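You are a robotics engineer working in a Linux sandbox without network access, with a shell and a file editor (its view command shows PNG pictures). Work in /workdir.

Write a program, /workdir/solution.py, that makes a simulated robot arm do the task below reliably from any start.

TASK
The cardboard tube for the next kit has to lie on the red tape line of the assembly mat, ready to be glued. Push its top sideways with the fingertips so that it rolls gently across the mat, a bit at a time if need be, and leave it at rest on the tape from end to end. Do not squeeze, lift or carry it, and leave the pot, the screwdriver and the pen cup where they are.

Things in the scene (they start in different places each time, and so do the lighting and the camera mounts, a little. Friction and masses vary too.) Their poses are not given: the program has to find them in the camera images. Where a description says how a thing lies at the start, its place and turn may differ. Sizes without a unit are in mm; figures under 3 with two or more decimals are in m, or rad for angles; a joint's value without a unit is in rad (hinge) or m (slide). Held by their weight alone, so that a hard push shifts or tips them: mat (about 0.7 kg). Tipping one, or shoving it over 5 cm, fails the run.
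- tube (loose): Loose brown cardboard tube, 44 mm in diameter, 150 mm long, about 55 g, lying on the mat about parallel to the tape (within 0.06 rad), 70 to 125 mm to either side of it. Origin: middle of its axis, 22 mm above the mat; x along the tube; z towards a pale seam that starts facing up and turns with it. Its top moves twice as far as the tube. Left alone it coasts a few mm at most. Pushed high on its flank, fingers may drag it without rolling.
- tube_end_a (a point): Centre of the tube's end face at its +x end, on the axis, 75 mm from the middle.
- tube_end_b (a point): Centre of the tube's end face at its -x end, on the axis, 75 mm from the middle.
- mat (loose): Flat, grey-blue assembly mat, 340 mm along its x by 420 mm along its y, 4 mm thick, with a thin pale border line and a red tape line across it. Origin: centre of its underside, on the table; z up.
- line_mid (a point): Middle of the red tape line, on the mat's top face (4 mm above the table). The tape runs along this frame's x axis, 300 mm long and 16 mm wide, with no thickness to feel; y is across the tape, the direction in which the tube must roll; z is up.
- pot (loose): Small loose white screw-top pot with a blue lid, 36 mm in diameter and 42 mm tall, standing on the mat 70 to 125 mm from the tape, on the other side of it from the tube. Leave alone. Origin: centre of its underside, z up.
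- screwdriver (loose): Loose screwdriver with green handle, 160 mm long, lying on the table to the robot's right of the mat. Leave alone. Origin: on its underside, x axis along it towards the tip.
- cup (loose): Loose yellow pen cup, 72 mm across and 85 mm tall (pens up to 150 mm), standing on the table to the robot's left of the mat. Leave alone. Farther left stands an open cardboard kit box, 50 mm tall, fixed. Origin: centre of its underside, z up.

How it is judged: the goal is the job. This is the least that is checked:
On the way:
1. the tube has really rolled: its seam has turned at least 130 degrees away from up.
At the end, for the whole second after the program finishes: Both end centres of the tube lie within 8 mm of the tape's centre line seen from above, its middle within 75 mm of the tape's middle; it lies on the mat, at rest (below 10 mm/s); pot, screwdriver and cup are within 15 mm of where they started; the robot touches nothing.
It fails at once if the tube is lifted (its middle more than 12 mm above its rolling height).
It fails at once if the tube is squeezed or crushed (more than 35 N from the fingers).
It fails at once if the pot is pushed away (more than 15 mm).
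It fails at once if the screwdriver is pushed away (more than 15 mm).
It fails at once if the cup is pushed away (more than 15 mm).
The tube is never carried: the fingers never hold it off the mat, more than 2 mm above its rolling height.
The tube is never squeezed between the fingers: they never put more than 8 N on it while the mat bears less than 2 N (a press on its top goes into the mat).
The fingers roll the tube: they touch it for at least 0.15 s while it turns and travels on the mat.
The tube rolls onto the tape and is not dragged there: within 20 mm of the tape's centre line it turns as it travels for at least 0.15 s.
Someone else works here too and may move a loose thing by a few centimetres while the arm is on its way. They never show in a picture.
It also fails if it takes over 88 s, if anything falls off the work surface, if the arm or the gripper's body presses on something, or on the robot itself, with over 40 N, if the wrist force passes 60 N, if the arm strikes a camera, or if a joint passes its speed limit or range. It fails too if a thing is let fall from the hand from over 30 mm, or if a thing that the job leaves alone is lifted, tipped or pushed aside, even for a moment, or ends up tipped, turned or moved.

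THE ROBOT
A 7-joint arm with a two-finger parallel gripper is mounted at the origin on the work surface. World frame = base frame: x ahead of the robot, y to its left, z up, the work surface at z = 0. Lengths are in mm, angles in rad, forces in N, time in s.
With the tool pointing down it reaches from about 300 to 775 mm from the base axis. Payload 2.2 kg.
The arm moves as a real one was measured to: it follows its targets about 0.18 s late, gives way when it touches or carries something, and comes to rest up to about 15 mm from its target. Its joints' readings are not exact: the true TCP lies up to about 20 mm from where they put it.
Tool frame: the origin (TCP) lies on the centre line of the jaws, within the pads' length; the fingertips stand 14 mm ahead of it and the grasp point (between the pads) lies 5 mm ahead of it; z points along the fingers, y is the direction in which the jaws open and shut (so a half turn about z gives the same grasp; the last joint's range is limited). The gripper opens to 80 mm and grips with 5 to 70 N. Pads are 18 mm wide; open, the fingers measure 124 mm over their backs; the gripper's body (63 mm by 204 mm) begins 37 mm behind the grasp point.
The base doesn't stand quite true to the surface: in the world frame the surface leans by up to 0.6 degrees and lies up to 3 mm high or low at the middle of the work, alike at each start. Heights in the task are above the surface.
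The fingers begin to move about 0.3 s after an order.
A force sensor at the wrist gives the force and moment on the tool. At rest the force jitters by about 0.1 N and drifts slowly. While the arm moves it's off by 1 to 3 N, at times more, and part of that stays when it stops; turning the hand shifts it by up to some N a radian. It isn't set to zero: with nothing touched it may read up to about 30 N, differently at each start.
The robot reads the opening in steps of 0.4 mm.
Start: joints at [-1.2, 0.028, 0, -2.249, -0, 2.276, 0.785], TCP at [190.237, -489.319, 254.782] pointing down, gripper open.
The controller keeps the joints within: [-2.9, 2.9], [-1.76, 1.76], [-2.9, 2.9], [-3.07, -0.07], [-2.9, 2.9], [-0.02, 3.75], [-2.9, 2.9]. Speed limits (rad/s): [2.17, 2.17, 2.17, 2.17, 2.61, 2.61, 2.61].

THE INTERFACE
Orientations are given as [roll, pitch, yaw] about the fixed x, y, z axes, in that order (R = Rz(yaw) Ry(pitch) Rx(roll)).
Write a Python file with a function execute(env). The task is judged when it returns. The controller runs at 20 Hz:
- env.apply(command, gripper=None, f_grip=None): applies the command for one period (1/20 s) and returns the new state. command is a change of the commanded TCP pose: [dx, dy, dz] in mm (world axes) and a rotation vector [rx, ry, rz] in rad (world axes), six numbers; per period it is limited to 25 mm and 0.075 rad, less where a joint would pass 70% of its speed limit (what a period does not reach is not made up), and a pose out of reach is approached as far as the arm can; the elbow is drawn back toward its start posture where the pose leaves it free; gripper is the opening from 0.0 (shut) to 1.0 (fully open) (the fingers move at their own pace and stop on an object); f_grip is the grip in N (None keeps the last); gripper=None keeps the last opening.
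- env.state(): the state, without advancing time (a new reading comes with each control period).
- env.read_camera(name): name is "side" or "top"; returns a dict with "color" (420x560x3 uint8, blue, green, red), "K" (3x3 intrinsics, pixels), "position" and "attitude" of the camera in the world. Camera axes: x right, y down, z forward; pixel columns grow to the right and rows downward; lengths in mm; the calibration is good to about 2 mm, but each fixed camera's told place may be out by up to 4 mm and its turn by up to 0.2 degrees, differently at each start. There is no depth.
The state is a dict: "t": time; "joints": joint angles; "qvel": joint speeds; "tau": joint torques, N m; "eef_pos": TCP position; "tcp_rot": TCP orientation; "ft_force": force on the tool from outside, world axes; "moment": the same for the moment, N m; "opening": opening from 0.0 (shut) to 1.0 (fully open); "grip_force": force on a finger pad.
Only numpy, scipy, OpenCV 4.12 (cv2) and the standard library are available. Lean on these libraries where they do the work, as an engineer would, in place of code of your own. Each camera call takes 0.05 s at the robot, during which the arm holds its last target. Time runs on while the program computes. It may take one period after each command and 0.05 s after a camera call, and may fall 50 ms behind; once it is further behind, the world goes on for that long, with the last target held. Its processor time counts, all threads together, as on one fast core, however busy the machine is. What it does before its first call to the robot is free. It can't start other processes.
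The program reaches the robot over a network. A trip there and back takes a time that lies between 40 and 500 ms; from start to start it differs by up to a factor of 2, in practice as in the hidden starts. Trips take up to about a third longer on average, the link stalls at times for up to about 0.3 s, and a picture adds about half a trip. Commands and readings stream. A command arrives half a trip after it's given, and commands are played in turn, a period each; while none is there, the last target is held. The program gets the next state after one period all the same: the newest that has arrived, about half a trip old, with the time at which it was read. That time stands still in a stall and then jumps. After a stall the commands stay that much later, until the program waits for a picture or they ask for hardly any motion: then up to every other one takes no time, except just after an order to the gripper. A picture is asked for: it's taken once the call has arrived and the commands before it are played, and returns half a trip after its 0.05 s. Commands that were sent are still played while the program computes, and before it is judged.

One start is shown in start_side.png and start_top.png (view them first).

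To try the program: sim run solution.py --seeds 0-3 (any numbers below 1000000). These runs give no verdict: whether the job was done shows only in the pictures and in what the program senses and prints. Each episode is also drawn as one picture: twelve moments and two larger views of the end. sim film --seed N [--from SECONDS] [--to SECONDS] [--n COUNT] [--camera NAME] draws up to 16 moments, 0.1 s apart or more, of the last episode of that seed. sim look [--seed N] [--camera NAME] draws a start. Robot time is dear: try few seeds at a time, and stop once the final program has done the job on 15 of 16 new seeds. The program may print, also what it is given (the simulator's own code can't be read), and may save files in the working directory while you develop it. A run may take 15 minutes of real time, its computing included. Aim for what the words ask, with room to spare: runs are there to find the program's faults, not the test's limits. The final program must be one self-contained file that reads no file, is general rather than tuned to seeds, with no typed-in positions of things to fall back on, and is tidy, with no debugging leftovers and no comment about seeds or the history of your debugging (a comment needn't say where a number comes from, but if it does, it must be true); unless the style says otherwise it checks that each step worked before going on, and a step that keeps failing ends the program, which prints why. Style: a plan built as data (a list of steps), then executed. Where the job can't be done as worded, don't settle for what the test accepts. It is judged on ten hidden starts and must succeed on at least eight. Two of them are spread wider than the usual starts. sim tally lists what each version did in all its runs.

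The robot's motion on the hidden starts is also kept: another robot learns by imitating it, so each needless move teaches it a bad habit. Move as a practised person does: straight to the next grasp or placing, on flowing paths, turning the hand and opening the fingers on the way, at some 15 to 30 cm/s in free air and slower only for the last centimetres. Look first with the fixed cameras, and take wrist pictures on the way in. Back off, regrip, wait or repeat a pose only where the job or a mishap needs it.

View /workdir/start_side.png

View /workdir/start_top.png

```bash
cd /workdir; ls -la; sim --help; sim run --help; sim look --help; sim film --help; nproc; python3 -c "import cv2,scipy;print(cv2.__version__)"
```

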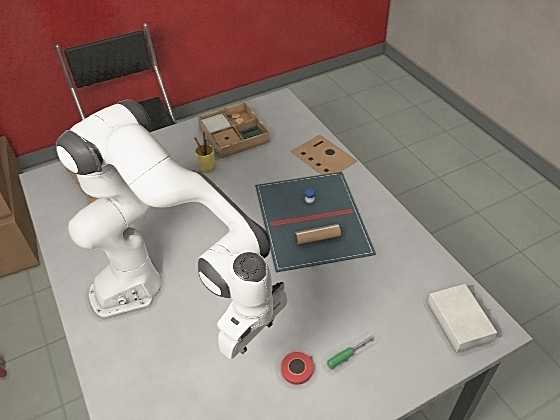

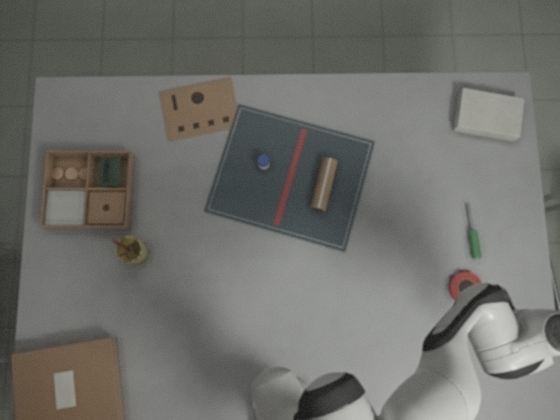

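```text
total 628
drwxr-xr-x  3 agent agent   4096 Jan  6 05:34 .
drwxr-xr-x 23 root  root    4096 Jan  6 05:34 ..
drwxr-xr-x  2 agent agent   4096 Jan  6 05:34 pics
-rw-r--r--  1 agent agent 340767 Jan  1  1970 start_side.png
-rw-r--r--  1 agent agent 284547 Jan  1  1970 start_top.png
usage: sim [-h] {run,look,film,tally} ...

positional arguments:
  {run,look,film,tally}

options:
  -h, --help            show this help message and exit
usage: sim run [-h] [--seeds SEEDS] [--film] program

positional arguments:
  program

options:
  -h, --help     show this help message and exit
  --seeds SEEDS
  --film
usage: sim look [-h] [--seed SEED] [--camera CAMERA]

options:
  -h, --help       show this help message and exit
  --seed SEED
  --camera CAMERA
usage: sim film [-h] [--seed SEED] [--from START] [--to STOP] [--n N]
                [--camera CAMERA]

options:
  -h, --help       show this help message and exit
  --seed SEED
  --from START
  --to STOP
  --n N
  --camera CAMERA
4
4.12.0
```

```bash
cd /workdir; mkdir -p dev; cat > dev/grab.py <<'E'
import numpy as np, pickle, os, time
def execute(env):
    s=env.state(); print(s)
    d={}
    for n in ("top","side"):
        d[n]=env.read_camera(n); print(n,env.state()['t'],{k:v for k,v in d[n].items() if k!='color'})
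    k=abs(hash(float(d['top']['position'][0])))%100000
    pickle.dump(d,open(f'/workdir/dev/s_{k}.pkl','wb')); print('saved',k)
E
sim run dev/grab.py --seeds 0-5; ls dev pics
```

```text
seed 0: ran (1.53 s)
  peaks (forces smoothed over 0.04 s; joint_speed as a share of its limit): {'wrist_N': 0.11, 'joint_speed': 0.0}
  printed:
    {'t': 0.0, 'joints': array([-1.20007357e+00,  2.64827740e-02,  1.57441953e-04, -2.24817766e+00,
           -3.10266737e-08,  2.27621890e+00,  7.85443968e-01]), 'qvel': array([-0.00173379, -0.00050942, -0.00129668,  0.00011989,  0.0007584 ,
            0.00168055,  0.00027587]), 'tau': array([ -0.19918616, -29.23401729,  -0.10761434,  20.4835842 ,
             0.46794409,   2.1778441 ,   0.17563732]), 'eef_pos': array([ 190.38484027, -489.57628448,  255.62302903]), 'tcp_rot': array([-3.14158844e+00, -1.55847064e-03, -1.19996313e+00]), 'ft_force': array([ 2.53036237,  4.54551106, -7.59345517]), 'moment': array([ 0.14004432, -0.01374827,  0.03714102]), 'grip_force': 0.0, 'opening': 1.0000869565217392}
    top 0.1 {'K': array([[539.73474892,   0.        , 281.72210406],
           [  0.        , 539.73474892, 208.72096302],
           [  0.        ,   0.        ,   1.        ]]), 'position': array([ 230.95535067,   -2.08303494, 1513.41803527]), 'attitude': array([-2.93266662, -0.0036378 , -1.59127162])}
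    side 0.2083 {'K': array([[539.6127805 ,   0.        , 287.31857327],
           [  0.        , 539.6127805 , 210.53983966],
           [  0.        ,   0.        ,   1.        ]]), 'position': array([  -53.13415433, -1123.19586038,  1371.2914018 ]), 'attitude': array([-2.3807179 , -0.01685279, -0.47486831])}
    saved 96902
seed 1: ran (1.56 s)
  peaks (forces smoothed over 0.04 s; joint_speed as a share of its limit): {'wrist_N': 0.11, 'joint_speed': 0.0}
  printed:
    {'t': 0.0, 'joints': array([-1.20004527e+00,  2.65087063e-02,  1.17980149e-04, -2.24820583e+00,
            7.96235063e-06,  2.27629375e+00,  7.85388038e-01]), 'qvel': array([-0.0014915 ,  0.00010592,  0.00186451,  0.00155328,  0.00096638,
            0.00042286,  0.00075057]), 'tau': array([ -0.19476575, -29.2011253 ,  -0.09180196,  20.52273845,
             0.49724387,   2.19047693,   0.17512232]), 'eef_pos': array([ 190.3809003 , -489.58034409,  255.60378076]), 'tcp_rot': array([-3.14158347e+00, -1.57921798e-03, -1.19992353e+00]), 'ft_force': array([ 0.58908913, -4.55998777, -1.96418952]), 'moment': array([ 0.00944248, -0.00651297,  0.00583984]), 'grip_force': 0.0, 'opening': 1.0000869565217392}
    top 0.0917 {'K': array([[539.73474892,   0.        , 281.72210406],
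           [  0.        , 539.73474892, 208.72096302],
           [  0.        ,   0.        ,   1.        ]]), 'position': array([ 214.83824673,    7.5521423 , 1536.52643082]), 'attitude': array([-2.92788020e+00,  1.33651123e-03, -1.60741015e+00])}
    side 0.225 {'K': array([[539.6127805 ,   0.        , 287.31857327],
           [  0.        , 539.6127805 , 210.53983966],
           [  0.        ,   0.        ,   1.        ]]), 'position': array([  -54.10989778, -1108.23086148,  1386.44956892]), 'attitude': array([-2.388298  ,  0.0079187 , -0.50121809])}
    saved 26326
seed 2: ran (1.68 s)
  peaks (forces smoothed over 0.04 s; joint_speed as a share of its limit): {'wrist_N': 0.11, 'joint_speed': 0.0}
  printed:
    {'t': 0.0, 'joints': array([-1.20000718e+00,  2.65096748e-02,  1.36179230e-04, -2.24818030e+00,
           -2.28234230e-05,  2.27631645e+00,  7.85406896e-01]), 'qvel': array([ 0.000956  ,  0.00076701,  0.00106851, -0.00108806,  0.00076184,
           -0.00042258,  0.00023839]), 'tau': array([ -0.19977954, -29.23131642,  -0.14096165,  20.48322542,
             0.47695521,   2.18007643,   0.14005942]), 'eef_pos': array([ 190.41091678, -489.5843068 ,  255.61636764]), 'tcp_rot': array([ 3.14157888e+00, -1.62647805e-03, -1.19986615e+00]), 'ft_force': array([-0.1920303 , -1.55131769, -6.5768075 ]), 'moment': array([ 0.0406277 , -0.09568258,  0.02040535]), 'grip_force': 0.0, 'opening': 1.0000869565217392}
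    top 0.2167 {'K': array([[539.73474892,   0.        , 281.72210406],
           [  0.        , 539.73474892, 208.72096302],
           [  0.        ,   0.        ,   1.        ]]), 'position': array([ 224.31264495,   25.01032502, 1541.14865272]), 'attitude': array([-2.92963104, -0.00811264, -1.65443902])}
    side 0.35 {'K': array([[539.6127805 ,   0.        , 287.31857327],
           [  0.        , 539.6127805 , 210.53983966],
           [  0.        ,   0.        ,   1.        ]]), 'position': array([  -57.79334498, -1106.2600526 ,  1408.25523563]), 'attitude': array([-2.39874078, -0.01834253, -0.49527452])}
    saved 55232
seed 3: ran (1.57 s)
  peaks (forces smoothed over 0.04 s; joint_speed as a share of its limit): {'wrist_N': 0.11, 'joint_speed': 0.0}
  printed:
    {'t': 0.0, 'joints': array([-1.20003463e+00,  2.65045834e-02,  1.07916982e-04, -2.24818351e+00,
            4.60462649e-05,  2.27627884e+00,  7.85415818e-01]), 'qvel': array([ 9.11099931e-05,  1.09401940e-03, -2.51434826e-04, -7.02275570e-04,
           -4.09023654e-05, -1.84299184e-03,  2.23147327e-05]), 'tau': array([ -0.16638558, -29.2172704 ,  -0.1237891 ,  20.45318671,
             0.47610008,   2.19916777,   0.18198702]), 'eef_pos': array([ 190.38686487, -489.58444273,  255.61432293]), 'tcp_rot': array([-3.14155466e+00, -1.59074134e-03, -1.19997542e+00]), 'ft_force': array([2.21440539, 0.1452775 , 0.50794794]), 'moment': array([-0.00371452, -0.03169695,  0.014015  ]), 'grip_force': 0.0, 'opening': 1.0000869565217392}
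    top 0.1083 {'K': array([[539.73474892,   0.        , 281.72210406],
           [  0.        , 539.73474892, 208.72096302],
           [  0.        ,   0.        ,   1.        ]]), 'position': array([ 238.63317524,    8.88244458, 1540.47438202]), 'attitude': array([-2.95343621e+00, -2.01034887e-03, -1.54779940e+00])}
    side 0.2417 {'K': array([[539.6127805 ,   0.        , 287.31857327],
           [  0.        , 539.6127805 , 210.53983966],
           [  0.        ,   0.        ,   1.        ]]), 'position': array([  -73.53970149, -1101.26109088,  1370.74258695]), 'attitude': array([-2.38554014, -0.01882612, -0.48934973])}
    saved 34094
seed 4: ran (1.64 s)
  peaks (forces smoothed over 0.04 s; joint_speed as a share of its limit): {'wrist_N': 0.11, 'joint_speed': 0.0}
  printed:
    {'t': 0.0, 'joints': array([-1.20003860e+00,  2.65098976e-02,  1.28188817e-04, -2.24816083e+00,
            1.38649613e-05,  2.27627691e+00,  7.85354414e-01]), 'qvel': array([-5.55937846e-04, -5.58996356e-04, -6.85127487e-04,  5.10658652e-04,
            5.94575712e-04, -1.16674235e-03,  1.80187031e-05]), 'tau': array([ -0.18797567, -29.25793607,  -0.13580891,  20.48925743,
             0.4611371 ,   2.22337808,   0.13209133]), 'eef_pos': array([ 190.39481929, -489.59000358,  255.6212184 ]), 'tcp_rot': array([-3.14157875e+00, -1.60618927e-03, -1.19987686e+00]), 'ft_force': array([-5.68600972, -0.61582266, -1.63931227]), 'moment': array([-0.02398587,  0.15173865,  0.05375389]), 'grip_force': 0.0, 'opening': 1.0000869565217392}
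    top 0.1417 {'K': array([[539.73474892,   0.        , 281.72210406],
           [  0.        , 539.73474892, 208.72096302],
           [  0.        ,   0.        ,   1.        ]]), 'position': array([ 216.95945634,   -4.4731378 , 1538.55930144]), 'attitude': array([-2.92496332, -0.00835608, -1.49495149])}
    side 0.3083 {'K': array([[539.6127805 ,   0.        , 287.31857327],
           [  0.        , 539.6127805 , 210.53983966],
           [  0.        ,   0.        ,   1.        ]]), 'position': array([  -38.84403046, -1135.72658488,  1401.01087738]), 'attitude': array([-2.39408993, -0.01035798, -0.44952985])}
    saved 26392
seed 5: ran (1.82 s)
  peaks (forces smoothed over 0.04 s; joint_speed as a share of its limit): {'wrist_N': 0.11, 'joint_speed': 0.0}
  printed:
    {'t': 0.0, 'joints': array([-1.20003250e+00,  2.64798937e-02,  1.20831149e-04, -2.24822667e+00,
            1.92403075e-05,  2.27624136e+00,  7.85345843e-01]), 'qvel': array([-8.89571093e-04, -1.29194930e-03,  5.79402047e-04,  9.40570631e-05,
            6.89445544e-04, -2.92459126e-03, -9.42639851e-04]), 'tau': array([ -0.1742565 , -29.26592498,  -0.10566287,  20.43804672,
             0.45520166,   2.17190775,   0.18906004]), 'eef_pos': array([ 190.38355313, -489.56140986,  255.60523445]), 'tcp_rot': array([-3.14157487e+00, -1.53479793e-03, -1.19987302e+00]), 'ft_force': array([ 0.90794064, -5.29832134, -1.08379252]), 'moment': array([-0.35895616, -0.02851814, -0.15136805]), 'grip_force': 0.0, 'opening': 1.0000869565217392}
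    top 0.1167 {'K': array([[539.73474892,   0.        , 281.72210406],
           [  0.        , 539.73474892, 208.72096302],
           [  0.        ,   0.        ,   1.        ]]), 'position': array([ 225.65329406,   19.39092191, 1526.59107118]), 'attitude': array([-2.93671353, -0.01730009, -1.58551735])}
    side 0.475 {'K': array([[539.6127805 ,   0.        , 287.31857327],
           [  0.        , 539.6127805 , 210.53983966],
           [  0.        ,   0.        ,   1.        ]]), 'position': array([  -70.70616597, -1110.57119612,  1389.19907331]), 'attitude': array([-2.37854631,  0.00807514, -0.50785586])}
    saved 76225
6 run
dev:
grab.py
s_26326.pkl
s_26392.pkl
s_34094.pkl
s_55232.pkl
s_76225.pkl
s_96902.pkl

pics:
```

```bash
cd /workdir/dev; i=0; for k in 96902 26326 55232 34094 26392 76225; do mv s_$k.pkl start$i.pkl; i=$((i+1)); done
cat > v.py <<'E'
import pickle,cv2,numpy as np
from scipy.spatial.transform import Rotation as Rot
def proj(c,P):
    q=(np.asarray(P,float)-c['position'])@Rot.from_euler('xyz',c['attitude']).as_matrix()@c['K'].T
    return q[...,:2]/q[...,2:]
for n in('top','side'):
    T=[]
    for i in range(6):
        c=pickle.load(open(f'start{i}.pkl','rb'))[n]
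        u,v=proj(c,[580,0,0]).astype(int)
        T.append(cv2.resize(c['color'][v-100:v+100,u-110:u+110],None,fx=3,fy=3,interpolation=cv2.INTER_CUBIC))
    cv2.imwrite(n+'.png',np.vstack([np.hstack(T[:3]),np.hstack(T[3:])]))
E
python3 v.py
```

View /workdir/dev/top.png

View /workdir/dev/side.png

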